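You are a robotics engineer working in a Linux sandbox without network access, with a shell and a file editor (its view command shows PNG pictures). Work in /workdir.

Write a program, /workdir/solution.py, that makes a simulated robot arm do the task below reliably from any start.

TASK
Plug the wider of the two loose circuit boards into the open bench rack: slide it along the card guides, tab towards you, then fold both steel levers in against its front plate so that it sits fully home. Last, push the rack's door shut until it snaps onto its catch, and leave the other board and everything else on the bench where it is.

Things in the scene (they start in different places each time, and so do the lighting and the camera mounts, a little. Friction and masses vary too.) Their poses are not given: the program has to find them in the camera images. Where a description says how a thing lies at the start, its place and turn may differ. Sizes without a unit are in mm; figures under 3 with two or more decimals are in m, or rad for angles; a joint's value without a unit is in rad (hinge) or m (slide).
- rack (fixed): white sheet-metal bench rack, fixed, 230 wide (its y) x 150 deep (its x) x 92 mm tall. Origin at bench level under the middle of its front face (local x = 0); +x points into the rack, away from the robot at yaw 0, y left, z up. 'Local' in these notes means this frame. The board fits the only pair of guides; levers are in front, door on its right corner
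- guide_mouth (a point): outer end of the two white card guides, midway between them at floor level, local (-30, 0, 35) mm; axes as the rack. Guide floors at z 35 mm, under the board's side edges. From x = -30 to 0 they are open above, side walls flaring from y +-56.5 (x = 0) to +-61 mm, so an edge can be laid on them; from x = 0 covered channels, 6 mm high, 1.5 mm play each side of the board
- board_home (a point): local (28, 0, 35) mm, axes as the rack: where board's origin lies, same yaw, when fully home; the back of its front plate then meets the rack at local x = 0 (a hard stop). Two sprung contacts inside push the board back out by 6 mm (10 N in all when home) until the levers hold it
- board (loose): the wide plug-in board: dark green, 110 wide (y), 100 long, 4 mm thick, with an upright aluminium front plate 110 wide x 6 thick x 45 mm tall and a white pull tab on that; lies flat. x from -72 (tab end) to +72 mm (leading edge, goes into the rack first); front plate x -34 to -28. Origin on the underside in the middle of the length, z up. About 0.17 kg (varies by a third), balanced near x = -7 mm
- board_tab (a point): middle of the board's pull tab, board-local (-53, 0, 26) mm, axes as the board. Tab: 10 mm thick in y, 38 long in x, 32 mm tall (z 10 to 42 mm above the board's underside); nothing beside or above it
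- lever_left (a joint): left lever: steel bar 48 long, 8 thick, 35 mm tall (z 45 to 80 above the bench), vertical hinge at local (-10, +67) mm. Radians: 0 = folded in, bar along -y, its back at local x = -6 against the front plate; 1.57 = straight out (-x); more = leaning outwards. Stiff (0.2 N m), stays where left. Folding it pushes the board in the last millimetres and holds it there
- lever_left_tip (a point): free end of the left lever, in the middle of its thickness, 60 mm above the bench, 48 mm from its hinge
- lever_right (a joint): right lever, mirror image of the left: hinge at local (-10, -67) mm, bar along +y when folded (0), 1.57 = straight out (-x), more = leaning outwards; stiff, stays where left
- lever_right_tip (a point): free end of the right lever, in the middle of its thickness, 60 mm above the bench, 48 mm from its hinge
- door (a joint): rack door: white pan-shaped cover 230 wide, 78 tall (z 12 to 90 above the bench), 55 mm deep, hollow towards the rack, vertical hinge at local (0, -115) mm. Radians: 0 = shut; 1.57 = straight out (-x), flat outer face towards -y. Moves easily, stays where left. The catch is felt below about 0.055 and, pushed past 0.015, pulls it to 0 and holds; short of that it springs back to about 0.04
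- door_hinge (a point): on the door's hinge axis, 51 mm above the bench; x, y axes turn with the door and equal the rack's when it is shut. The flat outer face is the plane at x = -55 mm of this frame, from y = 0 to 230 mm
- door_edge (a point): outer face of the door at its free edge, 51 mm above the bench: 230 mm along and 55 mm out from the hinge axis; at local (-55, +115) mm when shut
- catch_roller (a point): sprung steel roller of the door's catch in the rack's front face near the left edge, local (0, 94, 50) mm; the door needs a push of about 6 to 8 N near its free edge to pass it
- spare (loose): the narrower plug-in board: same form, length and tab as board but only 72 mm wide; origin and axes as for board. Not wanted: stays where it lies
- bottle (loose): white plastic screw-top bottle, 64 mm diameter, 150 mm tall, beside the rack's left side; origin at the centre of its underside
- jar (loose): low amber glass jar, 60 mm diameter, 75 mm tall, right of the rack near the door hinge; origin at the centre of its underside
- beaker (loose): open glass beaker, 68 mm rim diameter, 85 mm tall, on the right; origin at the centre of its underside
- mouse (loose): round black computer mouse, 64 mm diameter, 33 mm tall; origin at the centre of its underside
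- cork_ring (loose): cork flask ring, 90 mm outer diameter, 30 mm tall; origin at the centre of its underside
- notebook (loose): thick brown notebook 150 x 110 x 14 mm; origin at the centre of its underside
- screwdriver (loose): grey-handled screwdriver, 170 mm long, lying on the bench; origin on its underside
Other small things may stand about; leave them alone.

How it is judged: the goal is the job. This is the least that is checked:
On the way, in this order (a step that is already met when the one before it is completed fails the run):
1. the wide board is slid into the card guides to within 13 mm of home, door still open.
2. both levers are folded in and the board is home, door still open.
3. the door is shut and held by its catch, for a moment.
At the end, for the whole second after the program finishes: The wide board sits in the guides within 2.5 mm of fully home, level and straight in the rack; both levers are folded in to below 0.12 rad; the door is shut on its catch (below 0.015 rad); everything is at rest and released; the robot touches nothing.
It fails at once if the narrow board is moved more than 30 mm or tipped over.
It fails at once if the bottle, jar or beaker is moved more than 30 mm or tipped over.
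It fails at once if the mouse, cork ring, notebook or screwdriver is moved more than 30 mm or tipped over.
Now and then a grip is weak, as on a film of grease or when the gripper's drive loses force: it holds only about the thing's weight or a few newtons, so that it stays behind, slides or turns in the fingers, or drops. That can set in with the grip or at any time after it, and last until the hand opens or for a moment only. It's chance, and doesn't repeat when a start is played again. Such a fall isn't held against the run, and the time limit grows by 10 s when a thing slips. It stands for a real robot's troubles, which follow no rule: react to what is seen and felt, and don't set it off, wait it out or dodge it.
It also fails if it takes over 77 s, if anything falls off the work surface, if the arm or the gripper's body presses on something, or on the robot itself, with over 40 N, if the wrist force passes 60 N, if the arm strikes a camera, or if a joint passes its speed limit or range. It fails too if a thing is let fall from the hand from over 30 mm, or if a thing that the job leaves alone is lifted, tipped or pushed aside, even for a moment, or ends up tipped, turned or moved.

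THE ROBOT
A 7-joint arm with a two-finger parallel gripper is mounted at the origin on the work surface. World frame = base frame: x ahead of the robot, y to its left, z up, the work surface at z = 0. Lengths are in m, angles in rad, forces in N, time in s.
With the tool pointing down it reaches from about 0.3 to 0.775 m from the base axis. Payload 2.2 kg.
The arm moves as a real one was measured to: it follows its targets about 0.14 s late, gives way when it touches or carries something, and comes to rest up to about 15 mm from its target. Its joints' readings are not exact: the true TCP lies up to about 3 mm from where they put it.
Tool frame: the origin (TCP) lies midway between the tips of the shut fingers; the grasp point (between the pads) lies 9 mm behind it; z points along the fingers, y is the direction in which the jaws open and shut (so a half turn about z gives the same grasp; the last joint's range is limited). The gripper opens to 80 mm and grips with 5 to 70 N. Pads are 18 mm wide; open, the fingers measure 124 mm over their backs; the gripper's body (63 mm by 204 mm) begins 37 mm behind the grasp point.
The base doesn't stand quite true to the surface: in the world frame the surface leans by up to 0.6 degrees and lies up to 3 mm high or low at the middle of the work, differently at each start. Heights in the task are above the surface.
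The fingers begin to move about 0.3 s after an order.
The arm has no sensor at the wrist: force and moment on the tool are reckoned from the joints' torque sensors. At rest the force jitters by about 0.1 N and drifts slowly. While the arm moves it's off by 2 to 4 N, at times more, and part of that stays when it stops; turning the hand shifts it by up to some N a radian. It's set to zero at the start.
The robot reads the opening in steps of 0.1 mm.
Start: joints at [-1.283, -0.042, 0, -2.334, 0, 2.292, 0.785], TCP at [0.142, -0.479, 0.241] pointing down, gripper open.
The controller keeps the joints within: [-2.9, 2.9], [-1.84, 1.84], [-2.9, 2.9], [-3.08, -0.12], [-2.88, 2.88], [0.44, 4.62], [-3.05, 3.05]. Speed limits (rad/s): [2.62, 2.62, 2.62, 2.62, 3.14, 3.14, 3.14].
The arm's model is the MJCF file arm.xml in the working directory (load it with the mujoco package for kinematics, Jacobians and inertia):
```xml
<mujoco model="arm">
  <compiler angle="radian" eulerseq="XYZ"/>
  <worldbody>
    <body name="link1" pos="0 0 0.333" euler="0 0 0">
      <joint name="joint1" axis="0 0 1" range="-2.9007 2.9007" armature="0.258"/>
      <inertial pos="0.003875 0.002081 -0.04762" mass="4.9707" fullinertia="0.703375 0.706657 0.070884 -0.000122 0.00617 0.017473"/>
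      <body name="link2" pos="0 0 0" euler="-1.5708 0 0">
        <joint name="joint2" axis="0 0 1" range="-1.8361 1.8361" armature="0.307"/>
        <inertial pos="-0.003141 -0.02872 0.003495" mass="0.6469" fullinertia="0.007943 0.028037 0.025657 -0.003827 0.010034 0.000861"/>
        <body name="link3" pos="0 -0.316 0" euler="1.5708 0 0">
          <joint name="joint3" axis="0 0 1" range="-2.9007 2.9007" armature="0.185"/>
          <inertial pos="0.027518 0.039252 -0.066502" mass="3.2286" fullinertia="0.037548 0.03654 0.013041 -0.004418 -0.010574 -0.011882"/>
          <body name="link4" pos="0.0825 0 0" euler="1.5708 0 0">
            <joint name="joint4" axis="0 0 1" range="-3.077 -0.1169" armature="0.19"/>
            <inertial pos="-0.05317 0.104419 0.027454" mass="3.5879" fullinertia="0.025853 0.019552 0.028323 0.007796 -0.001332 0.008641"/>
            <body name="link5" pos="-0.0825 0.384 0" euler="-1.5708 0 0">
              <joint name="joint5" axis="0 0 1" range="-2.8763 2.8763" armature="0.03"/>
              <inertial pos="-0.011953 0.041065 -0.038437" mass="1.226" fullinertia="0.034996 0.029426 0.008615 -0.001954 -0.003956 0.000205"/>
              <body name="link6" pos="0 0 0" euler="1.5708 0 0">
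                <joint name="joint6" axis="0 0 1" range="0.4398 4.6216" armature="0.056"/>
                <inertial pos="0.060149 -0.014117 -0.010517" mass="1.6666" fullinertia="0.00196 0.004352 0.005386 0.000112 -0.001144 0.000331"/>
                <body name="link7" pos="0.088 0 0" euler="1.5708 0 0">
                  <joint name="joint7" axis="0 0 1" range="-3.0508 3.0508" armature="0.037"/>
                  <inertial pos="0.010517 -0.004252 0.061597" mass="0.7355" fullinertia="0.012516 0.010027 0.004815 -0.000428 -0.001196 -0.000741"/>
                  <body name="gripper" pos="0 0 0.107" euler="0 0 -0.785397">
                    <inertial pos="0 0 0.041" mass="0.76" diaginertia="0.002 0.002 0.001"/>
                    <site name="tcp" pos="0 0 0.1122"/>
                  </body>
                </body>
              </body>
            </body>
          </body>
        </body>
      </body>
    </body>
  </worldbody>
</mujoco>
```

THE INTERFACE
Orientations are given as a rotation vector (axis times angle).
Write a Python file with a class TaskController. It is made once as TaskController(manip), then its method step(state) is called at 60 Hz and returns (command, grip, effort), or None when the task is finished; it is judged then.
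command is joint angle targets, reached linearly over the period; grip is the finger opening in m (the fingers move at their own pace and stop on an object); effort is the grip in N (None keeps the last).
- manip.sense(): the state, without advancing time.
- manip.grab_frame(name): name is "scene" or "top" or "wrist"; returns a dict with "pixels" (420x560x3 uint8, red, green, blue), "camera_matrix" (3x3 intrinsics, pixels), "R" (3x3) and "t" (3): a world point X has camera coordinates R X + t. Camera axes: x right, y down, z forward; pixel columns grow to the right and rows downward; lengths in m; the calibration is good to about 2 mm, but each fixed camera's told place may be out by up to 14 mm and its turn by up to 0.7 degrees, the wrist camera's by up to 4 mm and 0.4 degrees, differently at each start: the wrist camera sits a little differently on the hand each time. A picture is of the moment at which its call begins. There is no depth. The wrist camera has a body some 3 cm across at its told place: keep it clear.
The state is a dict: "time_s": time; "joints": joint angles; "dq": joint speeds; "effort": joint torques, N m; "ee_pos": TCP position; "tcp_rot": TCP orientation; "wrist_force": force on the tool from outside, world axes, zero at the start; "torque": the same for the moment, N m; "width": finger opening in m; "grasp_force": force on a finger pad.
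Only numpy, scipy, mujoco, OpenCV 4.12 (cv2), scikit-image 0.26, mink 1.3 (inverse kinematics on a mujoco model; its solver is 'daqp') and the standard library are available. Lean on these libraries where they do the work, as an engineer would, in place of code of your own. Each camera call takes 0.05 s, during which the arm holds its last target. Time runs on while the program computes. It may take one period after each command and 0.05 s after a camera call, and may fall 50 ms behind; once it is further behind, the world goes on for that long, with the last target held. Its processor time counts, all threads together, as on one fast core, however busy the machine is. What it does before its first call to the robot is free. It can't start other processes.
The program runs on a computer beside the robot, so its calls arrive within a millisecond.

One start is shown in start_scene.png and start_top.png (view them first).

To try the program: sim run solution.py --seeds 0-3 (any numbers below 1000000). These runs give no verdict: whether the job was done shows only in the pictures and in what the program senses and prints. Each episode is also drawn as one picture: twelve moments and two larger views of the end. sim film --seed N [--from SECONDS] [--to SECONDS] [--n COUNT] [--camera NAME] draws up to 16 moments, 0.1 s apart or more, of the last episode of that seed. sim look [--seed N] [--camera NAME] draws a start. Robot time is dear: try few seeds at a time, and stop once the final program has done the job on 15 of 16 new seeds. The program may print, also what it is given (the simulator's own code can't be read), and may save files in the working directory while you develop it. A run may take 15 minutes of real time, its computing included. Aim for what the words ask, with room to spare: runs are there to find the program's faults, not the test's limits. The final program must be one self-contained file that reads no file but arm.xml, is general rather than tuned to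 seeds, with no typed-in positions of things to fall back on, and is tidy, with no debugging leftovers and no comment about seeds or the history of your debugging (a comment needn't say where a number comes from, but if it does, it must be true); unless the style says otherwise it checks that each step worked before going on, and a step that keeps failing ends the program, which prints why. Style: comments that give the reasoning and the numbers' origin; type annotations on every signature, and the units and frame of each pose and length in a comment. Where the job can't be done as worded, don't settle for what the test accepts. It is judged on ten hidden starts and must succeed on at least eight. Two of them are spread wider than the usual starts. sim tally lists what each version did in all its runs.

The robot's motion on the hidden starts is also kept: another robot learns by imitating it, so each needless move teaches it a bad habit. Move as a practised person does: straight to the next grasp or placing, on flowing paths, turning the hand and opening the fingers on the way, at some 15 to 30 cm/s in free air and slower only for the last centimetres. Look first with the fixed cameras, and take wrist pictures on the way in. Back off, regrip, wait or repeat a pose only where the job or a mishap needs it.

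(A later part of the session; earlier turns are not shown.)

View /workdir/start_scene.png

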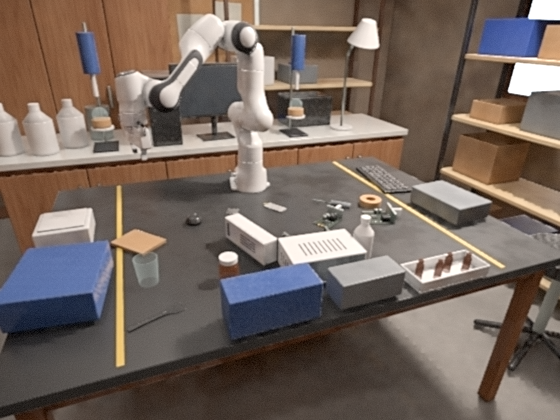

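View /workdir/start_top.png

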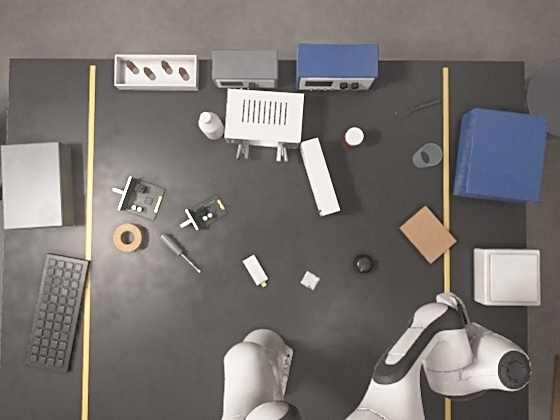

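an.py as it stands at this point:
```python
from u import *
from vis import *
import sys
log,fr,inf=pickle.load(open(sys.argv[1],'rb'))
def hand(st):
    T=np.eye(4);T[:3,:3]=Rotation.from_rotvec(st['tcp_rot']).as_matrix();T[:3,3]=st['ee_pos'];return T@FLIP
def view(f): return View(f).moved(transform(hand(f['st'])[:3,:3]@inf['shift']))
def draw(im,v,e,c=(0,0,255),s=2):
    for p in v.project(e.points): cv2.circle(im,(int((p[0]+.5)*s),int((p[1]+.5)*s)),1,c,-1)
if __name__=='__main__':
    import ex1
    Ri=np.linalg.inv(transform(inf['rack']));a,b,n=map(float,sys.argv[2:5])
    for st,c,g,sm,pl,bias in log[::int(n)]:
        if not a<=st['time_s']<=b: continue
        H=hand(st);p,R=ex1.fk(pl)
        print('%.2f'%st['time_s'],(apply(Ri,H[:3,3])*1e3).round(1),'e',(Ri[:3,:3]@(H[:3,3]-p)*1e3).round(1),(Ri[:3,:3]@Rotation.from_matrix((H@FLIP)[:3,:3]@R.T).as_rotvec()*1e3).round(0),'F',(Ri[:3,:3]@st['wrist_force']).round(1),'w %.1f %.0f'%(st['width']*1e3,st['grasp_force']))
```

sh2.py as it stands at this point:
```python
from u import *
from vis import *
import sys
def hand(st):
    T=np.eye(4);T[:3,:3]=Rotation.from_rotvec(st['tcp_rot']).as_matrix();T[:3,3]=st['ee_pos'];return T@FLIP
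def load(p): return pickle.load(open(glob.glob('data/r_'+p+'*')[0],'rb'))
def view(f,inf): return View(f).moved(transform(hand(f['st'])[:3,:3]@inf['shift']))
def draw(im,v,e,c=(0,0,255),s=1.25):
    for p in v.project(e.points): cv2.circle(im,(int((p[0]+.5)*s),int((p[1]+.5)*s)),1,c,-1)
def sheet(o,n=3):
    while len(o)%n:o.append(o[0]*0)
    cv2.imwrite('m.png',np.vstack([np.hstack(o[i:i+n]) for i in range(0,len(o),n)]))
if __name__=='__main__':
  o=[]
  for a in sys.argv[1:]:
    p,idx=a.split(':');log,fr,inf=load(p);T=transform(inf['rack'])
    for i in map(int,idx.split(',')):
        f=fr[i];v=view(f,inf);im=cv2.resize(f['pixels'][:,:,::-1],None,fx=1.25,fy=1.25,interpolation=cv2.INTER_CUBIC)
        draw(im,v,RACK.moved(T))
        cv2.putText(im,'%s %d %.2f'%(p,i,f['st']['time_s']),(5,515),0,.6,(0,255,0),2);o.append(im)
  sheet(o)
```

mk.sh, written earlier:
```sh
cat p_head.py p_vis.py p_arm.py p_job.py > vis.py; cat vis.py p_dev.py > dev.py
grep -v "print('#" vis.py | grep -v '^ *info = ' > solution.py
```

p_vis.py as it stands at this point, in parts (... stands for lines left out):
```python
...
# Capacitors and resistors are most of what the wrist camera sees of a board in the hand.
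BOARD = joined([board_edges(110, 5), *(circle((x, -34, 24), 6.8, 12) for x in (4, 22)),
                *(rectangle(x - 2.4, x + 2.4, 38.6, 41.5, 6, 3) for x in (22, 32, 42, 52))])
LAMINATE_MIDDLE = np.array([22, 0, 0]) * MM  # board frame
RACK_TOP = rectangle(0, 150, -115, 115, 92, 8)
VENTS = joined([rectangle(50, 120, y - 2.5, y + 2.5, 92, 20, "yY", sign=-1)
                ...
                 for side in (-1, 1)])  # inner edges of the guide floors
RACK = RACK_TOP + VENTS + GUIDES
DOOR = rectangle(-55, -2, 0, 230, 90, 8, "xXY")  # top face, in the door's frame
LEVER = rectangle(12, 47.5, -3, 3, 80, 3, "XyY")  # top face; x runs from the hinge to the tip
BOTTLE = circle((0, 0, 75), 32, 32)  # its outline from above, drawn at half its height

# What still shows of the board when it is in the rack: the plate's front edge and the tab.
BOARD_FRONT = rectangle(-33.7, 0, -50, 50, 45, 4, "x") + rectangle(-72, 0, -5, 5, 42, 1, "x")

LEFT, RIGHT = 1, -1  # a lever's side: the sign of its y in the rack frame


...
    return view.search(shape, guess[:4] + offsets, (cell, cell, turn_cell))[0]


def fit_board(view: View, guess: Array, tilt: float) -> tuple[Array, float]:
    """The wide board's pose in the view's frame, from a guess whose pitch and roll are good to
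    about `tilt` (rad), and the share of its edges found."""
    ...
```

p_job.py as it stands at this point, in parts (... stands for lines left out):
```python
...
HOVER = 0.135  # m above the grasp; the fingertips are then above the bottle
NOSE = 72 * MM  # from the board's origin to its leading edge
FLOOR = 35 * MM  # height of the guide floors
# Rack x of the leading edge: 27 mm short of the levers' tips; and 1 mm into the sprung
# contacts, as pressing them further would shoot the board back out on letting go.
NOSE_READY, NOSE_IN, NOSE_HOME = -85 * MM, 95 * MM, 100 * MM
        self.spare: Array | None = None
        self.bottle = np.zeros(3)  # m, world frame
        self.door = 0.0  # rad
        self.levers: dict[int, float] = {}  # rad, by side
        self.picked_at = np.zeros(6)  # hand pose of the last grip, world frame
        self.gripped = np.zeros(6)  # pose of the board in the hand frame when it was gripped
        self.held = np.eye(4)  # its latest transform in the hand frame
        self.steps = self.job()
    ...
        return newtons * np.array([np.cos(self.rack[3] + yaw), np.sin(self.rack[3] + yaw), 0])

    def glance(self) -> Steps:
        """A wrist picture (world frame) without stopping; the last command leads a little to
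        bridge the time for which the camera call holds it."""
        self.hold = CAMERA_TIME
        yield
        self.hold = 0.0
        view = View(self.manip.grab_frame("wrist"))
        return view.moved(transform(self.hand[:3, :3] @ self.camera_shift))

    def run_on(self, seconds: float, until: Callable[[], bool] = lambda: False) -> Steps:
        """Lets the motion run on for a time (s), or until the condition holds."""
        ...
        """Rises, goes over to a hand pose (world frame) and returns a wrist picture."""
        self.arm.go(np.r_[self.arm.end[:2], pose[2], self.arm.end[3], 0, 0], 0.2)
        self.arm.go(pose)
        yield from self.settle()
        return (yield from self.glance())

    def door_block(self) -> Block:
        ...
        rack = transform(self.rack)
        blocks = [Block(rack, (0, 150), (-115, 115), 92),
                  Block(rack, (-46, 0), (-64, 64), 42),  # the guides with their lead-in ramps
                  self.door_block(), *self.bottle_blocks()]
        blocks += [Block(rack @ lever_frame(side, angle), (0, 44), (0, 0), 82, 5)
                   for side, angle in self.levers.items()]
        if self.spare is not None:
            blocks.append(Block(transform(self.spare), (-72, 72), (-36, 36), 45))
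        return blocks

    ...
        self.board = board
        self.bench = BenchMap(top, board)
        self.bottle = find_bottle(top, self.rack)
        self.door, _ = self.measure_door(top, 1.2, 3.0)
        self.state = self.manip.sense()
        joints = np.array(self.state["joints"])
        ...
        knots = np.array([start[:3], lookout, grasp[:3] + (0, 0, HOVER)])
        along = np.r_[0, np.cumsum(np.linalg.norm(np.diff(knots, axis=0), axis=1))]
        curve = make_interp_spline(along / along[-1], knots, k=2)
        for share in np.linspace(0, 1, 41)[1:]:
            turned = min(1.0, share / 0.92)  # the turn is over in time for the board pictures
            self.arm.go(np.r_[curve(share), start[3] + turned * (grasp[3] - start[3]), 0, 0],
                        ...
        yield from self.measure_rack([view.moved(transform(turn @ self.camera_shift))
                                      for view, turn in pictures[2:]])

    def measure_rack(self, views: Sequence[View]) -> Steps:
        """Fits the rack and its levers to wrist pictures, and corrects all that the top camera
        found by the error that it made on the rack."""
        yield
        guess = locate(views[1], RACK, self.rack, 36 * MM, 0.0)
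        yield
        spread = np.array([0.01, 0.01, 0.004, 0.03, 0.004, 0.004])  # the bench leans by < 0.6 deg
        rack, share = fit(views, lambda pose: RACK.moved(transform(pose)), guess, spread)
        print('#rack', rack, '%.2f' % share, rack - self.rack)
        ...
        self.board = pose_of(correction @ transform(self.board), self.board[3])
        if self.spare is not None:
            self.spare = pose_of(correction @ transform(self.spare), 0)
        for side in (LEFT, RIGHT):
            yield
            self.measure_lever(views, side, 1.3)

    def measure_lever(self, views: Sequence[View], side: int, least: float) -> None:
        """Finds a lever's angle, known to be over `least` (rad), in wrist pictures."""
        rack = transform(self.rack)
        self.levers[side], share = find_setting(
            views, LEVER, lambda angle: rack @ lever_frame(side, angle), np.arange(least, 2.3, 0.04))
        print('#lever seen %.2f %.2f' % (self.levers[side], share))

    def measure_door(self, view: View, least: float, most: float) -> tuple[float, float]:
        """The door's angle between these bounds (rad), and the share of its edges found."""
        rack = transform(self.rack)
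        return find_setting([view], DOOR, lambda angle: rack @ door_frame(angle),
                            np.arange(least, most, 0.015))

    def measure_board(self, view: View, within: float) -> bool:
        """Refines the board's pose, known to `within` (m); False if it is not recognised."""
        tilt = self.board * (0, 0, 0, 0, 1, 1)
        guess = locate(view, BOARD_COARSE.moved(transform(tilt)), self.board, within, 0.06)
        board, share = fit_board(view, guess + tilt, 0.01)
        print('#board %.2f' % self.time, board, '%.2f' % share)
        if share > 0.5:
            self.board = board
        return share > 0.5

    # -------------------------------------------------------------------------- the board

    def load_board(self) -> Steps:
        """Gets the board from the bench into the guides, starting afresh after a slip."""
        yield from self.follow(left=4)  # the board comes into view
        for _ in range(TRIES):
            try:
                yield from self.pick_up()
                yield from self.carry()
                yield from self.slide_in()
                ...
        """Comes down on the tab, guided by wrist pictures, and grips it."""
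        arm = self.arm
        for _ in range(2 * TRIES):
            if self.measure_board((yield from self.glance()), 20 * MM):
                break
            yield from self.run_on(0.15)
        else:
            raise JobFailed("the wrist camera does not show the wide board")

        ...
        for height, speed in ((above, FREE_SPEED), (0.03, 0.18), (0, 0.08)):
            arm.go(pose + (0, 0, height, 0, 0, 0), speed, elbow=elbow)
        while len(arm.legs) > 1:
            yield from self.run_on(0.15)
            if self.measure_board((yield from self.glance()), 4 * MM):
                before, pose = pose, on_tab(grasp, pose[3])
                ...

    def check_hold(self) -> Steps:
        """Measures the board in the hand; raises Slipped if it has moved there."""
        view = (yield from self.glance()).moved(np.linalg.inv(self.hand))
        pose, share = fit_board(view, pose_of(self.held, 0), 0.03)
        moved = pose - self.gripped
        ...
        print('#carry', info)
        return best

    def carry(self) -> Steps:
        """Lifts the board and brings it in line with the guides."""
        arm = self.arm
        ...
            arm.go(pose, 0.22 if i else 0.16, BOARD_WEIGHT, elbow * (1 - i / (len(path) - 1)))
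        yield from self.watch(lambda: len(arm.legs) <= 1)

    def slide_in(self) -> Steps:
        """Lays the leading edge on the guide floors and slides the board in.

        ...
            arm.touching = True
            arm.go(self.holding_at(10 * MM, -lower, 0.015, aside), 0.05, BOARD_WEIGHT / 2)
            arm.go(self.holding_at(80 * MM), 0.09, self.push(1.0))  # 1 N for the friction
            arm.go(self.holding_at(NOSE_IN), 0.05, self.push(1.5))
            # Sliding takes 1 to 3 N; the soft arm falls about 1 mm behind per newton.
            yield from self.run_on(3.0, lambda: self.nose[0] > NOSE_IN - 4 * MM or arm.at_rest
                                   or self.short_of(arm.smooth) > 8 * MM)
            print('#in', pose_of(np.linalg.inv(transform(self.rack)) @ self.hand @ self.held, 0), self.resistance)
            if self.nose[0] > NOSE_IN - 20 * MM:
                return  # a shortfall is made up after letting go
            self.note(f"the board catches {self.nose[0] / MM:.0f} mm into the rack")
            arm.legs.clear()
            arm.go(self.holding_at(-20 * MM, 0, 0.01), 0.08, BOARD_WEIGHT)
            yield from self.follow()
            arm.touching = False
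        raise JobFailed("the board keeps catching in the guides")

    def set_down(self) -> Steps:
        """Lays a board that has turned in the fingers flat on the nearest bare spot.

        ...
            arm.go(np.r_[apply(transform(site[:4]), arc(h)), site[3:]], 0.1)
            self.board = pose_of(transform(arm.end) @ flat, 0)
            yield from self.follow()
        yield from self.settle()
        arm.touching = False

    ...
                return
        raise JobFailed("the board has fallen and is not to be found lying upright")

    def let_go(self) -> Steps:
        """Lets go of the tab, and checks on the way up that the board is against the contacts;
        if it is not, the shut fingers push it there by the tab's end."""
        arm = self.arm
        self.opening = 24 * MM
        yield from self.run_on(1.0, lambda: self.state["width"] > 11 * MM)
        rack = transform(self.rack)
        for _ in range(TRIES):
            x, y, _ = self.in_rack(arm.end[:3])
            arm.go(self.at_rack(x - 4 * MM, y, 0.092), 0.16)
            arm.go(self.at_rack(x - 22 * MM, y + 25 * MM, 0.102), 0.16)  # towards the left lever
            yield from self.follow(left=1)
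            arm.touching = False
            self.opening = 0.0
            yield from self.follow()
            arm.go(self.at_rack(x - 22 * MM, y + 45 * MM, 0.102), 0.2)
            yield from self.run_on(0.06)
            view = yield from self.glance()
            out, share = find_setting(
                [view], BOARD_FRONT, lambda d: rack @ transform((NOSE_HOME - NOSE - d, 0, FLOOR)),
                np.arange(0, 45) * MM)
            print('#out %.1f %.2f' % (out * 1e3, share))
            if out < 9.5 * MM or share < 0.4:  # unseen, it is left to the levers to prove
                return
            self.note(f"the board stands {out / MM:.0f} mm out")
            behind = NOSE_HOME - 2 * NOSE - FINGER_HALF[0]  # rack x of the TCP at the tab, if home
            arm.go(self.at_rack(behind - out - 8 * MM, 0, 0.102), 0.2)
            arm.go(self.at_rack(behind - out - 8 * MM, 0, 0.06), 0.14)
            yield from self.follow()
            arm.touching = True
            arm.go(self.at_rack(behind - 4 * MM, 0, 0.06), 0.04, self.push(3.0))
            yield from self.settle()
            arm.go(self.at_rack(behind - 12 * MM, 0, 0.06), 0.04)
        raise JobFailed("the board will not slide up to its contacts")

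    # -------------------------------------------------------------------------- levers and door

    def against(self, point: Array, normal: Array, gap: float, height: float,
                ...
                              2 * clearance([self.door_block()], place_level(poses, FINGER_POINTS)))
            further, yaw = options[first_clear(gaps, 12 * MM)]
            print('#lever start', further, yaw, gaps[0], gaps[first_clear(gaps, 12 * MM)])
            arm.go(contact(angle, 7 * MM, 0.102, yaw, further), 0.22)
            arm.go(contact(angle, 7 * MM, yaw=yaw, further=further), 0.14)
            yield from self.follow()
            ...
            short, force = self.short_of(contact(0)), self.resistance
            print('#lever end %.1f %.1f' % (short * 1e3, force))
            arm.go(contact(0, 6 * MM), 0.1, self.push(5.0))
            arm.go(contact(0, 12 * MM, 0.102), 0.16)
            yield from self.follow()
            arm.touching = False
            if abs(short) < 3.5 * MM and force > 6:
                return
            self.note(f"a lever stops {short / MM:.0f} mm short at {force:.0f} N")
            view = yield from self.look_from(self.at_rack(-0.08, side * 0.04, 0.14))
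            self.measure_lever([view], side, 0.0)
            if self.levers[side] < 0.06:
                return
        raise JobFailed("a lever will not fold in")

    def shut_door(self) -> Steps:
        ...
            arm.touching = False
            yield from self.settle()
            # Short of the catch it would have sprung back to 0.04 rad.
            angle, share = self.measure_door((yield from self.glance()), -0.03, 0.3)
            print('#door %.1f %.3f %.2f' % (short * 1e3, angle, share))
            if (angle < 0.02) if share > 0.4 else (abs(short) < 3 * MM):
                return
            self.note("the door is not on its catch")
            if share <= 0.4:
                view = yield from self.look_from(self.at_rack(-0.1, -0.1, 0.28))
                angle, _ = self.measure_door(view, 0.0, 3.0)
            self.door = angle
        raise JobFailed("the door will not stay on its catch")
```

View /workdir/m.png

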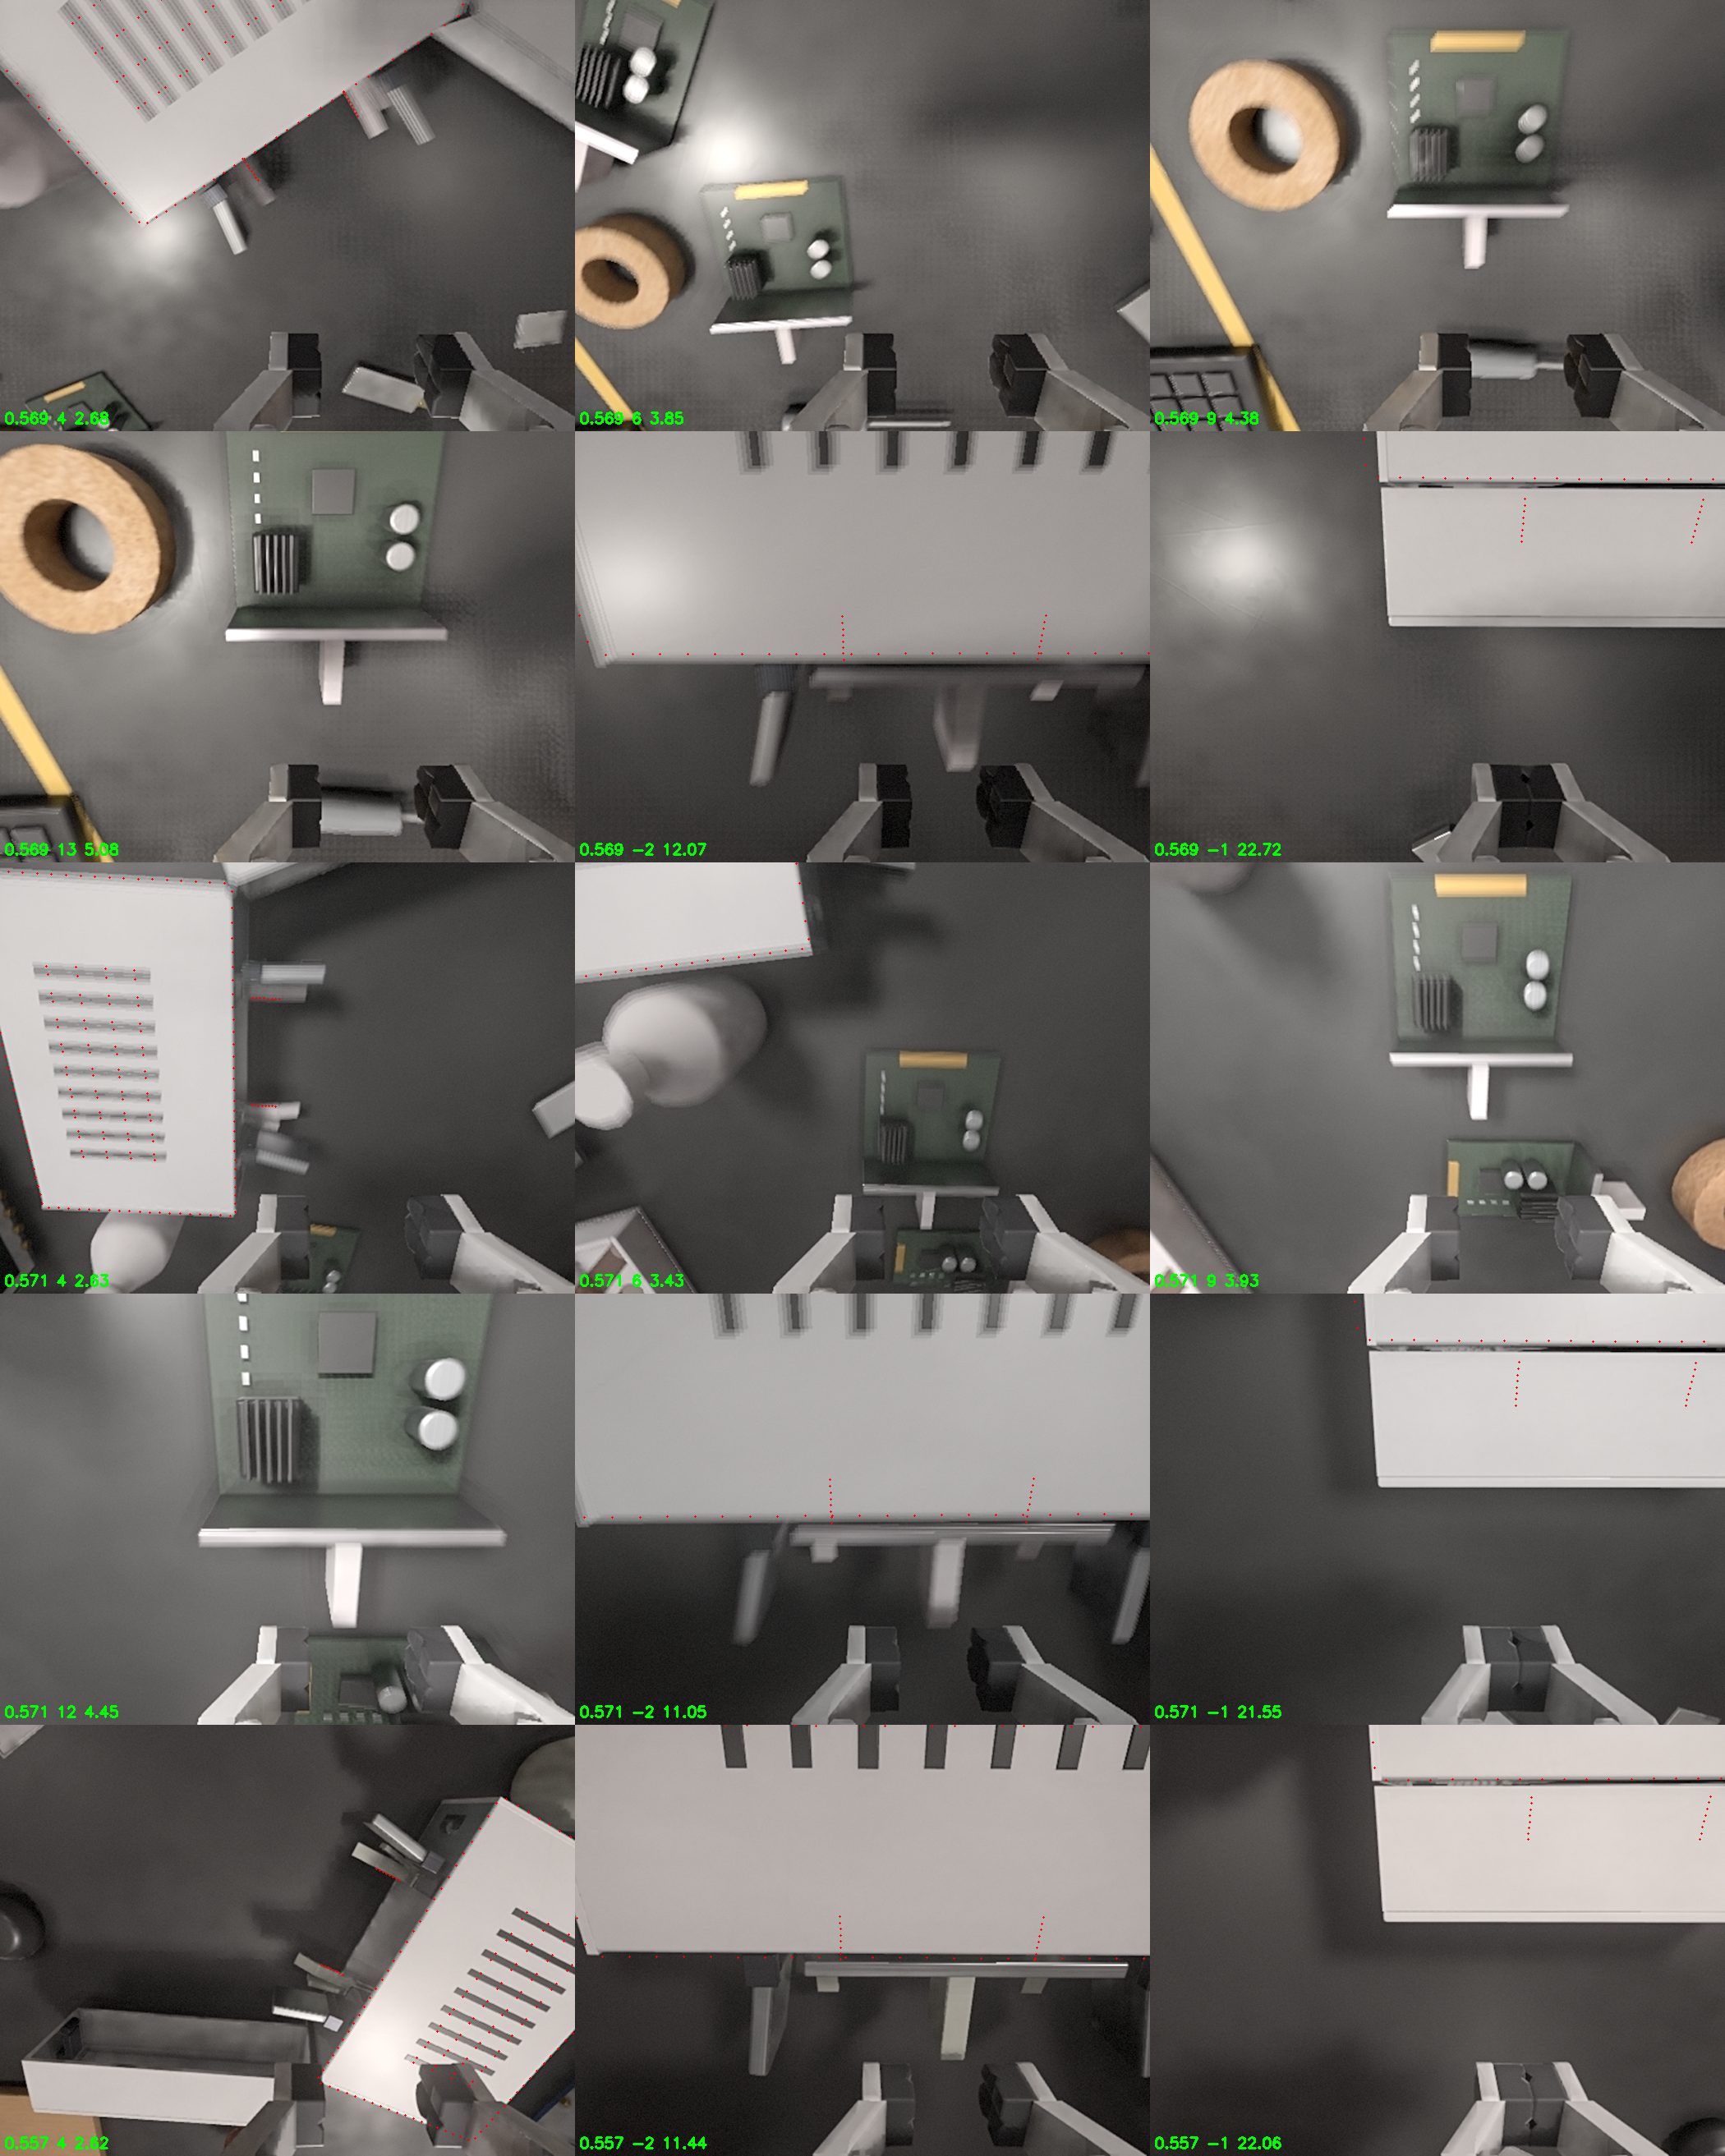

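```bash
cd /workdir; python an.py data/r_0.570_0.010.pkl 4.8 5.7 2; python sh2.py 0.570:6,7,8
```

View /workdir/m.png

```text
4.83 [-132.7  121.    19.7] e [-0.3 -0.5 -0.3] [-1. -1.  2.] F [-1.4  0.2  0.7] w 9.8 27
4.91 [-132.7  121.1   19.7] e [-0.3 -0.4 -0.3] [-1. -1.  1.] F [-1.6  0.3 -0. ] w 9.7 60
4.94 [-132.7  121.1   19.7] e [-0.3 -0.4 -0.4] [-1. -1.  1.] F [-1.6  0.1  0.2] w 9.7 60
5.03 [-132.7  121.1   19.8] e [-0.2 -0.4 -1.3] [-1. -1.  1.] F [-1.6  0.  -1.5] w 9.7 60
5.06 [-132.6  121.2   20.1] e [-0.2 -0.3 -2.1] [-1. -1.  1.] F [-1.8  0.1 -2.4] w 9.7 60
5.09 [-132.7  121.2   20.6] e [-0.3 -0.3 -3.1] [-1.  0.  1.] F [-1.7  0.3 -3.9] w 9.7 60
5.12 [-132.7  121.2   21.7] e [-0.3 -0.3 -4. ] [-2.  1.  1.] F [-1.8 -1.1 -4.6] w 9.7 60
5.16 [-132.6  121.4   23.7] e [-0.1 -0.2 -4.7] [-2.  2.  1.] F [-2.2  0.7 -3.5] w 9.7 60
5.24 [-132.7  121.5   31.7] e [-0.3 -0.  -5.9] [-4.  8.  2.] F [ -0.1  -0.6 -10.1] w 9.7 60
5.28 [-133.1  121.4   35.3] e [-0.7 -0.1 -6.8] [-5. 11.  2.] F [-2.9 -0.5 -6.1] w 9.7 60
5.31 [-133.5  121.5   39.6] e [-1.1 -0.1 -7.4] [-5. 13.  2.] F [-3.3 -0.6 -4.3] w 9.7 60
5.34 [-133.5  121.8   44.9] e [-1.1  0.2 -7.2] [-4. 12.  1.] F [-4.6 -0.5 -6.3] w 9.7 60
5.42 [-133.7  122.6   60.6] e [-1.3  0.9 -4.7] [-2.  8.  1.] F [-3.3  1.2 -2.4] w 9.7 60
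5.46 [-133.8  122.8   67.4] e [-1.4  1.1 -3.3] [-1.  7.  1.] F [-2.8 -0.2 -3.5] w 9.7 60
5.49 [-133.9  123.    74.2] e [-1.5  1.2 -1.9] [0. 5. 1.] F [-2.9  0.3 -3.5] w 9.7 60
5.53 [-134.   123.    80.8] e [-1.6  1.2 -0.6] [1. 4. 1.] F [-3.5  2.  -2.4] w 9.7 60
5.56 [-134.   123.1   87.2] e [-1.7  1.3  0.5] [2. 2. 1.] F [-4.5  1.1 -2.4] w 9.7 60
5.64 [-134.2  123.3  102.2] e [-1.8  1.4  2.2] [3. 1. 1.] F [-4.7  1.6 -2.8] w 9.7 60
5.67 [-134.2  123.4  107.6] e [-1.8  1.5  2.3] [4. 0. 2.] F [-3.6  0.3 -3.7] w 9.7 60
```

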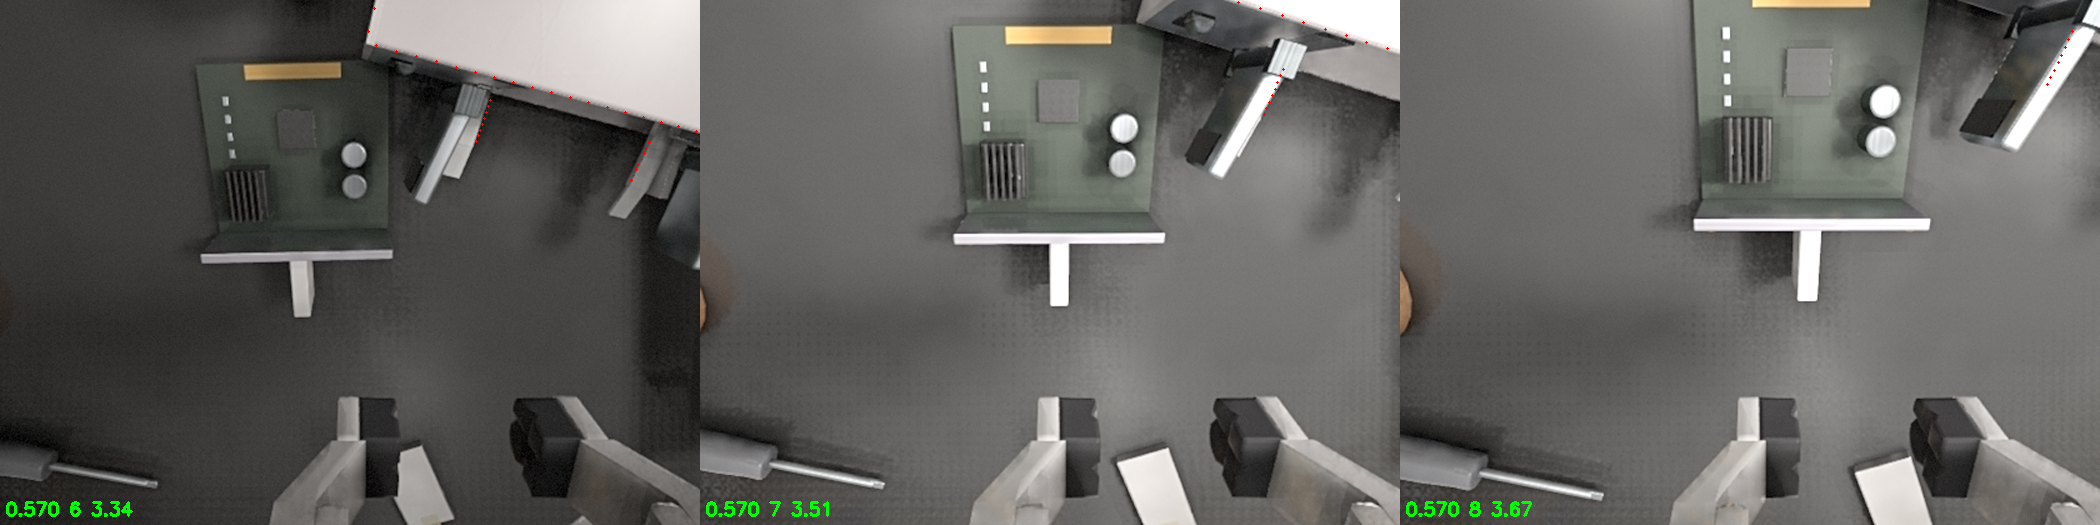

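```bash
cd /workdir; python - <<'E'
def rep(s,a,b):
    assert s.count(a)==1,(s.count(a),a);return s.replace(a,b)
def between(s,a,b,new):
    i=s.index(a);j=s.index(b,i);return s[:i]+new+s[j:]
s=open('p_vis.py').read()
s=between(s,'# What still shows of the board','LEFT, RIGHT','''DOOR_FACE = rectangle(-55, -2, 0, 230, 90, 4, "x")  # the top of its outer face
PLATE = rectangle(-33.7, -28.3, -50, 50, 45, 4, "xX")  # board frame; shows until nearly home

''')
s=rep(s,'''LEVER = rectangle(12, 47.5, -3, 3, 80, 3, "XyY")  # top face; x runs from the hinge to the tip
BOTTLE = circle((0, 0, 75), 32, 32)  # its outline from above, drawn at half its height

DOOR_FACE = rectangle(-55, -2, 0, 230, 90, 4, "x")  # the top of its outer face
PLATE = rectangle(-33.7, -28.3, -50, 50, 45, 4, "xX")  # board frame; shows until nearly home
''','''DOOR_FACE = rectangle(-55, -2, 0, 230, 90, 4, "x")  # the top edge of its outer face
LEVER = rectangle(12, 47.5, -3, 3, 80, 3, "XyY")  # top face; x runs from the hinge to the tip
BOTTLE = circle((0, 0, 75), 32, 32)  # its outline from above, drawn at half its height
''')
s=rep(s,'LAMINATE_MIDDLE = ','PLATE = rectangle(-33.7, -28.3, -50, 50, 45, 4, "xX")  # still shows when the board is in the rack\nLAMINATE_MIDDLE = ')
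s=rep(s,'''def fit_board(view: View, guess: Array, tilt: float)''','''def fit_board(view: View, guess: Array, tilt: float)''')
open('p_vis.py','w').write(s)

s=open('p_job.py').read()
s=rep(s,'''        """A wrist picture (world frame) without stopping; the last command leads a little to
        bridge the time for which the camera call holds it."""
        self.hold = CAMERA_TIME
        yield
        self.hold = 0.0
        view = View(self.manip.grab_frame("wrist"))
        return view.moved(transform(self.hand[:3, :3] @ self.camera_shift))
''','''        """Takes a wrist picture without stopping. Returns it in the hand frame, with the
        hand's world transform at the middle of the exposure.

        The last command leads a little to bridge the time for which the camera call holds it.
        In dim light the picture is smeared over the 20 ms or so before the call, in bright
        light hardly at all, so 6 ms before the call is a fair middle.
        """
        self.hold, earlier = CAMERA_TIME, self.hand
        yield
        self.hold = 0.0
        view = View(self.manip.grab_frame("wrist")).moved(np.linalg.inv(self.hand))
        hand = self.hand + (earlier - self.hand) * 0.006 / PERIOD
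        return view.moved(transform(self.camera_shift)), hand

    def look(self) -> Steps:
        """A wrist picture in the world frame."""
        view, hand = yield from self.glance()
        return view.moved(hand)
''')
s=rep(s,'''        yield from self.settle()
        return (yield from self.glance())''','''        yield from self.settle()
        return (yield from self.look())''')
s=rep(s,'''                  self.door_block(), *self.bottle_blocks()]''','''                  Block(rack, (0, 0), (94, 94), 58, 7),  # the catch roller
                  self.door_block(), *self.bottle_blocks()]''')
s=rep(s,'''            blocks.append(Block(transform(self.spare), (-72, 72), (-36, 36), 45))''','''            blocks += [Block(transform(self.spare), (-34, 72), (-36, 36), 45),
                       Block(transform(self.spare), (-72, -34), (-5, 5), 42)]''')
s=between(s,'        for share in np.linspace(0, 1, 41)[1:]:','    def measure_rack','''        for share in np.linspace(0, 1, 61)[1:]:
            turned = min(1.0, share / 0.92)  # the turn is over in time for the board pictures
            # It eases off at the lookout: at full speed a dim picture blurs by about 6 mm.
            speed = np.interp(np.linalg.norm(curve(share) - lookout), (0.025, 0.05),
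                              (0.1, FREE_SPEED))
            self.arm.go(np.r_[curve(share), start[3] + turned * (grasp[3] - start[3]), 0, 0],
                        speed, elbow=turned * elbow)
        self.opening = PICK_OPENING

        # All four pictures show the fingertips, and the clearest gives the camera's mounting
        # error. The last two are of the rack.
        errors, pictures = [], []
        for y in (-0.26, -0.16, -0.018, -0.002):  # m, rack frame
            yield from self.run_on(3.0, lambda: self.in_rack(self.hand[:3, 3])[1] > y)
            view, hand = yield from self.glance()
            errors.append(camera_error(view, self.state["width"]))
            pictures.append((view, hand))
            yield from self.run_on(0.1)
        self.camera_shift = max(errors, key=lambda error: error[1])[0]
        print('#cam', [(np.round(e * 1e3, 1).tolist(), round(sh, 2)) for e, sh in errors])
        yield from self.measure_rack([view.moved(hand @ transform(self.camera_shift))
                                      for view, hand in pictures[2:]])

''')
s=rep(s,'''        yield
        guess = locate(views[1], RACK, self.rack, 36 * MM, 0.0)
        yield
        spread = np.array([0.01, 0.01, 0.004, 0.03, 0.004, 0.004])''','''        guess = locate(views[1], RACK, self.rack, 36 * MM, 0.0)
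        yield
        spread = np.array([0.01, 0.01, 0.004, 0.03, 0.003, 0.003])''')
s=between(s,'''        for side in (LEFT, RIGHT):
            yield
            self.measure_lever''','    # -------------------------------------------------------------------------- the board','''        for side in (LEFT, RIGHT):
            yield
            self.measure_lever(views, side, 1.3)

    def measure_lever(self, views: Sequence[View], side: int, least: float) -> None:
        """Finds a lever's angle, known to be over `least` (rad), in wrist pictures."""
        rack = transform(self.rack)
        self.levers[side], share = find_setting(
            views, LEVER, lambda angle: rack @ lever_frame(side, angle), np.arange(least, 2.3, 0.04))
        self.lever_seen[side] = share > 0.2
        print('#lever seen %.2f %.2f' % (self.levers[side], share))

    def measure_door(self, view: View, shape: Edges, least: float,
                     most: float) -> tuple[float, float]:
        """The door's angle between these bounds (rad), and the share of its edges found."""
        rack = transform(self.rack)
        return find_setting([view], shape, lambda angle: rack @ door_frame(angle),
                            np.arange(least, most, 0.015))

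    def measure_board(self, view: View, within: float) -> bool:
        """Refines the board's place and yaw, known to `within` (m); False if it is not
        recognised. Its tilt is left as it is, because blur on the way down passes for tilt."""
        tilt = self.board * (0, 0, 0, 0, 1, 1)
        guess = locate(view, BOARD_COARSE.moved(transform(tilt)), self.board, within, 0.06)
        board, share = fit_board(view, guess + tilt, 1e-5)
        print('#board %.2f' % self.time, board[:4], '%.2f' % share)
        if share > 0.33:
            self.board = board
        return share > 0.33

''')
s=rep(s,"self.measure_door(top, 1.2, 3.0)","self.measure_door(top, DOOR, 1.2, 3.0)")
s=rep(s,"self.measure_door((yield from self.glance()), -0.03, 0.3)","self.measure_door((yield from self.look()), DOOR_FACE, -0.03, 0.3)")
s=rep(s,"self.measure_door(view, 0.0, 3.0)","self.measure_door(view, DOOR, 0.0, 3.0)")
s=rep(s,"(angle < 0.02) if","(angle < 0.022) if")
s=s.replace("self.measure_board((yield from self.glance())","self.measure_board((yield from self.look())")
s=rep(s,"        self.levers: dict[int, float] = {}  # rad, by side\n","        self.levers: dict[int, float] = {}  # rad, by side\n        self.lever_seen: dict[int, bool] = {}\n")
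s=rep(s,"yield from self.follow(left=4)","yield from self.follow(left=6)")
s=rep(s,"view = (yield from self.glance()).moved(np.linalg.inv(self.hand))","view, _ = yield from self.glance()")
s=rep(s,'''            yield from self.run_on(0.15)
            if self.measure_board((yield from self.look()), 4 * MM):''','''            yield from self.run_on(0.2, lambda: len(arm.legs) <= 1)
            if self.measure_board((yield from self.look()), 4 * MM):''')
s=between(s,'    def carry(self)','    def slide_in','''    def draw_clear(self, start: Array) -> Array:
        """Hand pose (world frame) from which the board can rise without brushing anything:
        `start` itself unless the board lies against a neighbour or under the rack's edge."""
        shifts = [(0.0, 0.0)] + [(r * np.cos(a), r * np.sin(a)) for r in (0.012, 0.025)
                                 for a in start[3] + np.pi + np.arange(8) * np.pi / 4]
        poses = start + np.pad(shifts, ((0, 0), (0, 4)))
        board = transform(start * (0, 0, 0, 0, 1, 1)) @ self.held
        points = apply(board, rectangle(-34, 72, -55, 55, 0, 6).points)
        gaps = np.minimum(clearance(self.obstacles(), place_level(poses, points)),
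                          self.bench.room(place_level(poses, points)).min(axis=1) + 4 * MM)
        print('#draw', gaps[0], shifts[first_clear(gaps, 7 * MM)])
        return poses[first_clear(gaps, 7 * MM)]

    def carry(self) -> Steps:
        """Lifts the board and brings it in line with the guides."""
        arm = self.arm
        yield from self.check_hold()
        self.gripped = pose_of(self.held, 0)
        start, elbow = self.draw_clear(arm.end[:6]), arm.end[6]
        arm.go(start + (0, 0, 3 * MM, 0, 0, 0), 0.06, BOARD_WEIGHT)
        arm.go(start + (0, 0, 12 * MM, 0, 0, 0), 0.08, BOARD_WEIGHT)
        yield
        path = yield from self.plan_carry(start, self.holding_at(NOSE_READY, 14 * MM))
        for i, pose in enumerate(path):
            arm.go(pose, 0.22 if i else 0.16, BOARD_WEIGHT, elbow * (1 - i / (len(path) - 1)))
        yield from self.watch(lambda: len(arm.legs) <= 1)

''')
s=between(s,'''            arm.go(self.holding_at(NOSE_IN), 0.05''','''            self.note(f"the board catches''','''            arm.go(self.holding_at(NOSE_IN), 0.05, self.push(1.5))
            if (yield from self.slides_to(65 * MM)):
                if (yield from self.fingers_crept()):
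                    arm.go(self.holding_at(NOSE_IN), 0.05, self.push(1.5))
                yield from self.slides_to(NOSE_IN - 3 * MM)
            print('#in', pose_of(np.linalg.inv(transform(self.rack)) @ self.hand @ self.held, 0), self.resistance)
            if self.nose[0] > NOSE_IN - 4.5 * MM:
                return
''')
s=rep(s,'    def set_down(self)','''    def slides_to(self, depth: float) -> Steps:
        """Runs on until the leading edge is at rack x = depth (m); False if it is held up.
        Sliding takes 1 to 3 N, and the soft arm falls about 1 mm behind per newton."""
        yield from self.run_on(3.0, lambda: self.nose[0] > depth or self.arm.at_rest
                               or self.short_of(self.arm.smooth) > 8 * MM)
        return self.nose[0] > depth

    def fingers_crept(self) -> Steps:
        """Whether the fingers have crept along the tab towards the plate; if so, the board's
        place in the hand is corrected. Only the plate shows by now."""
        view, _ = yield from self.glance()
        crept, share = find_setting([view], PLATE, lambda back: self.held @ transform((-back, 0, 0)),
                                    np.arange(-2, 13) * MM)
        print('#crept %.1f %.2f' % (crept * 1e3, share))
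        if share < 0.4 or crept < 1.5 * MM:
            return False
        self.note(f"the fingers have crept {crept / MM:.0f} mm along the tab")
        self.held = self.held @ transform((-crept, 0, 0))
        return True

    def set_down(self)''')
s=between(s,'    def let_go(self)','    # -------------------------------------------------------------------------- levers','''    def let_go(self) -> Steps:
        """Lets go of the tab, rises above the levers and shuts the fingers on the way."""
        self.opening = 24 * MM
        yield from self.run_on(1.0, lambda: self.state["width"] > 11 * MM)
        x, y, _ = self.in_rack(self.arm.end[:3])
        self.arm.go(self.at_rack(x - 3 * MM, y, ABOVE_LEVERS), 0.16)
        yield from self.follow()
        self.arm.touching = False
        self.opening = 0.0

    def push_board_up(self, view: View) -> Steps:
        """If the picture shows the board too far out for the levers to draw it in, pushes it up
        to its contacts by the end of its tab."""
        rack = transform(self.rack)
        out, share = find_setting(
            [view], PLATE, lambda d: rack @ transform((NOSE_HOME - NOSE - d, 0, FLOOR)),
            np.arange(0, 40) * MM)
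        print('#out %.1f %.2f' % (out * 1e3, share))
        if share < 0.3 or out < 9 * MM:
            return
        self.note(f"the board stands {out / MM:.0f} mm out")
        arm, at_tab = self.arm, NOSE_HOME - 2 * NOSE - FINGER_HALF[0]  # rack x of the TCP if home
        arm.go(self.at_rack(at_tab - out - 8 * MM, 0, ABOVE_LEVERS), 0.2)
        arm.go(self.at_rack(at_tab - out - 8 * MM, 0, 0.06), 0.14)
        yield from self.follow()
        arm.touching = True
        arm.go(self.at_rack(at_tab - 4 * MM, 0, 0.06), 0.04, self.push(4.0))
        yield from self.settle()
        arm.go(self.at_rack(at_tab - 12 * MM, 0, 0.06), 0.04)
        arm.go(self.at_rack(at_tab - 12 * MM, 0, ABOVE_LEVERS), 0.16)
        yield from self.follow()
        arm.touching = False

''')
s=rep(s,'''        for _ in range(TRIES):
            angle = self.levers[side]
''','''        lookout = self.at_rack(-0.07, side * 0.03, 0.14)
        if not self.lever_seen[side]:
            self.measure_lever([(yield from self.look_from(lookout))], side, 0.0)
        for _ in range(TRIES):
            angle = self.levers[side]
''')
s=rep(s,'''            view = yield from self.look_from(self.at_rack(-0.08, side * 0.04, 0.14))
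            self.measure_lever([view], side, 0.0)
            if self.levers[side] < 0.06:
                return
''','''            view = yield from self.look_from(lookout)
            self.measure_lever([view], side, 0.0)
            if self.lever_seen[side] and self.levers[side] < 0.06:
                return
            yield from self.push_board_up(view)
''')
s=s.replace("7 * MM, 0.102,","7 * MM, ABOVE_LEVERS,").replace("12 * MM, 0.102)","12 * MM, ABOVE_LEVERS)")
s=rep(s,"# Rack x of the leading","ABOVE_LEVERS = 0.102  # m; TCP height that clears the levers, with room for rounded corners\n# Rack x of the leading")
open('p_job.py','w').write(s)
E
sh mk.sh; cat > r.sh <<'E'
p=$1; shift
for s in "$@"; do sim run $p --seeds $s > log_$s.txt & done; wait
for s in "$@"; do awk '/#held/{h[n++]=$0; if(n==1)print; next} /#board/{b=b" "$NF; l=$0; next} {if(b!=""){print l" |"b; b=""} if(n>1&&!/#carry|#draw/){print h[n-1]; n=0} print}' log_$s.txt | grep -v '^1 run\|printed:' | sed 's/np.float64//g; s/peaks (.*): //'; done
E
sh r.sh dev.py 39 32 15 46
```

```text
seed 39: ran (22.64 s, 0.12 s of it while the program computed)
  {'wrist_N': 25.87, 'joint_speed': 0.28}
    #cam [([-1.6, 3.4, -0.5], 0.95), ([-1.5, 3.4, -0.5], 0.95), ([-1.5, 3.4, -0.3], 0.88), ([-1.5, 3.4, -0.3], 0.94)]
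    #rack [ 0.57    0.0094  0.0029 -0.0778  0.0002  0.0041] 0.89 [-0.0029  0.001   0.0029 -0.0039  0.0002  0.0041]
    #lever seen 1.73 0.65
    #lever seen 1.61 0.87
    #board 3.51 [0.5008 0.1495 0.0033 0.1811] 0.78 | 0.78
    #grasp 0.027796008727405962 [-0.054  0.     0.021  0.     0.     0.   ] 0.0
    #held 5.24 [ 0.0545  0.0004 -0.022  -0.0021 -0.0056  0.0123] 0.71 0.00969 60
    #board 4.39 [0.5002 0.151  0.0037 0.1831] 0.79 | 0.85 0.83 0.90 0.79
    #draw 0.0 ((-0.009888249272964765), (0.006798715048868557))
    #carry (0.115, array([0. , 0.1, 0. ]), (0.02341360291701359), (0.0), (2.9431328719985483))
    #held 8.07 [ 0.0546  0.0003 -0.0222  0.0003 -0.0073  0.0076] 0.71 0.00969 60
    #crept -1.4 0.04
    #in [ 0.0201  0.0006  0.0343 -0.0058 -0.0035  0.0026] 2.600135192646409
    #lever start 0.0 -0.1 0.004954584541935596 0.015539213647071328
    #lever end 1.0 15.9
    #lever start 0.0 0.0 0.0402581188721437 0.0402581188721437
    #lever end 0.5 16.2
    #door -0.2 0.000 0.92
    Done at 21.3 s: board home, levers folded, door on its catch.
    data/r_0.570_0.009.pkl
seed 39 drawn, picture: /workdir/pics/film_13_39.png
seed 32: ran (23.99 s, 0.17 s of it while the program computed)
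  {'wrist_N': 25.74, 'joint_speed': 0.27}
    #cam [([-0.2, 1.3, -2.1], 0.84), ([-0.3, 1.2, -2.2], 0.72), ([-0.3, 1.3, -2.0], 0.98), ([-0.3, 1.3, -2.0], 0.88)]
    #rack [ 0.5692 -0.0711  0.0038 -0.0789 -0.0012 -0.001 ] 0.53 [-0.0005 -0.0222  0.0038 -0.0035 -0.0012 -0.001 ]
    #lever seen 1.79 0.62
    #lever seen 1.59 0.33
    #board 4.26 [ 0.4169  0.3393  0.0037 -0.2244] 0.42 | 0.42
    #grasp 0.0860631416431709 [-0.054  0.     0.021  0.     0.     0.   ] 0.0
    #held 6.11 [ 0.0535  0.0002 -0.0193 -0.0095  0.0052  0.0106] 0.64 0.00969 60
    #board 5.24 [ 0.4157  0.3384  0.0006 -0.2188] 0.66 | 0.35 0.35 0.85 0.77 0.66
    #draw 0.012763757588970671 (0.0, 0.0)
    #carry (0.065, array([0. , 0.1, 0. ]), (0.02853815782767618), (0.19047619047619047), (3.5755850400869265))
    #held 9.41 [ 0.0537  0.     -0.0193 -0.0027 -0.0024 -0.0003] 0.56 0.00969 60
    #crept -1.9 0.13
    #in [ 0.0204 -0.0014  0.0338  0.0101 -0.0022 -0.0033] -0.8401839020918687
    #lever start 0.0 0.0 0.020871301550446444 0.020871301550446444
    #lever end 1.7 14.7
    #lever start 0.0 0.0 0.04515367026309491 0.04515367026309491
    #lever end 0.8 14.1
    #door 0.8 0.003 0.97
    Done at 22.6 s: board home, levers folded, door on its catch.
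    data/r_0.569_-0.071.pkl
seed 32 drawn, picture: /workdir/pics/film_10_32.png
seed 15: ran (23.36 s, 0.16 s of it while the program computed)
  {'wrist_N': 24.33, 'joint_speed': 0.54}
    #cam [([-1.0, -1.9, -3.0], 0.91), ([-0.9, -1.9, -3.0], 0.86), ([-1.0, -1.9, -2.9], 0.88), ([-1.0, -1.9, -2.9], 0.89)]
    #rack [ 0.5703 -0.0645 -0.0005 -0.1814  0.0053  0.0046] 0.68 [-0.0014 -0.0057 -0.0005  0.0004  0.0053  0.0046]
    #lever seen 1.79 0.50
    #lever seen 1.62 0.33
    #board 3.83 [ 0.5608  0.219  -0.0017 -1.8881] 0.55 | 0.55
    #grasp 0.03418026534661844 [-0.054  0.     0.021  0.     0.     0.   ] -0.43518051189676665
    #held 5.62 [ 0.0531  0.0002 -0.0184 -0.0047  0.0189  0.008 ] 0.61 0.00969 60
    #board 4.78 [ 0.5602  0.2167 -0.0023 -1.8876] 0.61 | 0.53 0.51 0.79 0.64 0.61
    #draw 0.08058992569611675 (0.0, 0.0)
    #carry (0.065, array([-0.1,  0. ,  0.5]), (0.01950923737685902), (0.0), (3.2520522542287216))
    #held 8.82 [ 0.053  -0.0001 -0.0183 -0.003   0.0133  0.0001] 0.63 0.00969 60
    #crept -1.9 0.22
    #in [ 0.0201  0.0005  0.0333 -0.0066 -0.0014 -0.0001] 1.2748139311764994
    #lever start 0.0 0.0 0.02087623767476568 0.02087623767476568
    #lever end 1.1 18.2
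    #lever start 0.0 0.0 0.03356655512454865 0.03356655512454865
    #lever end 0.7 16.2
    #door -0.2 -0.001 0.97
    Done at 22.0 s: board home, levers folded, door on its catch.
    data/r_0.570_-0.065.pkl
seed 15 drawn, picture: /workdir/pics/film_12_15.png
seed 46: ran (23.09 s, 0.19 s of it while the program computed)
  {'wrist_N': 25.39, 'joint_speed': 0.31}
    #cam [([-2.4, 1.4, -1.1], 0.78), ([-2.1, 1.5, -0.4], 0.8), ([-2.2, 1.5, -0.2], 0.64), ([-2.2, 1.5, -0.2], 0.69)]
    #rack [ 0.6278 -0.0039  0.0008  0.0489 -0.     -0.0003] 0.90 [ 0.0011  0.0041  0.0008 -0.0056 -0.     -0.0003]
    #lever seen 1.71 0.85
    #lever seen 1.62 0.92
    #board 3.89 [ 0.5777  0.2785 -0.0021  0.7105] 0.79 | 0.79
    #grasp 0.011168282206021089 [-0.054  0.     0.021  0.     0.     0.   ] 0.0
    #held 5.71 [ 0.0543 -0.0001 -0.0207  0.0041 -0.0154 -0.0122] 0.59 0.00969 60
    #board 4.86 [ 0.577   0.2798 -0.0015  0.7113] 0.83 | 0.84 0.98 0.92 0.79 0.83
    #draw 0.027527177648655216 (0.0, 0.0)
    #carry (0.085, array([-0.1,  0. ,  0.5]), (0.020178164388448595), (0.42857142857142855), (3.9074391689860244))
    #held 8.74 [ 0.0543  0.     -0.0209  0.0069 -0.0146 -0.0103] 0.59 0.00969 60
    #crept -0.3 0.47
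    #in [ 0.0202 -0.0008  0.0352  0.0088 -0.0048 -0.004 ] 0.7047632111694374
    #lever start 0.0 -0.1 0.011487714018997746 0.019000198259499345
    #lever end 1.5 16.6
    #lever start 0.0 0.0 0.026925802462419934 0.026925802462419934
    #lever end 1.0 15.4
    #door 0.2 -0.002 1.00
    Done at 21.7 s: board home, levers folded, door on its catch.
    data/r_0.628_-0.004.pkl
seed 46 drawn, picture: /workdir/pics/film_11_46.png
```

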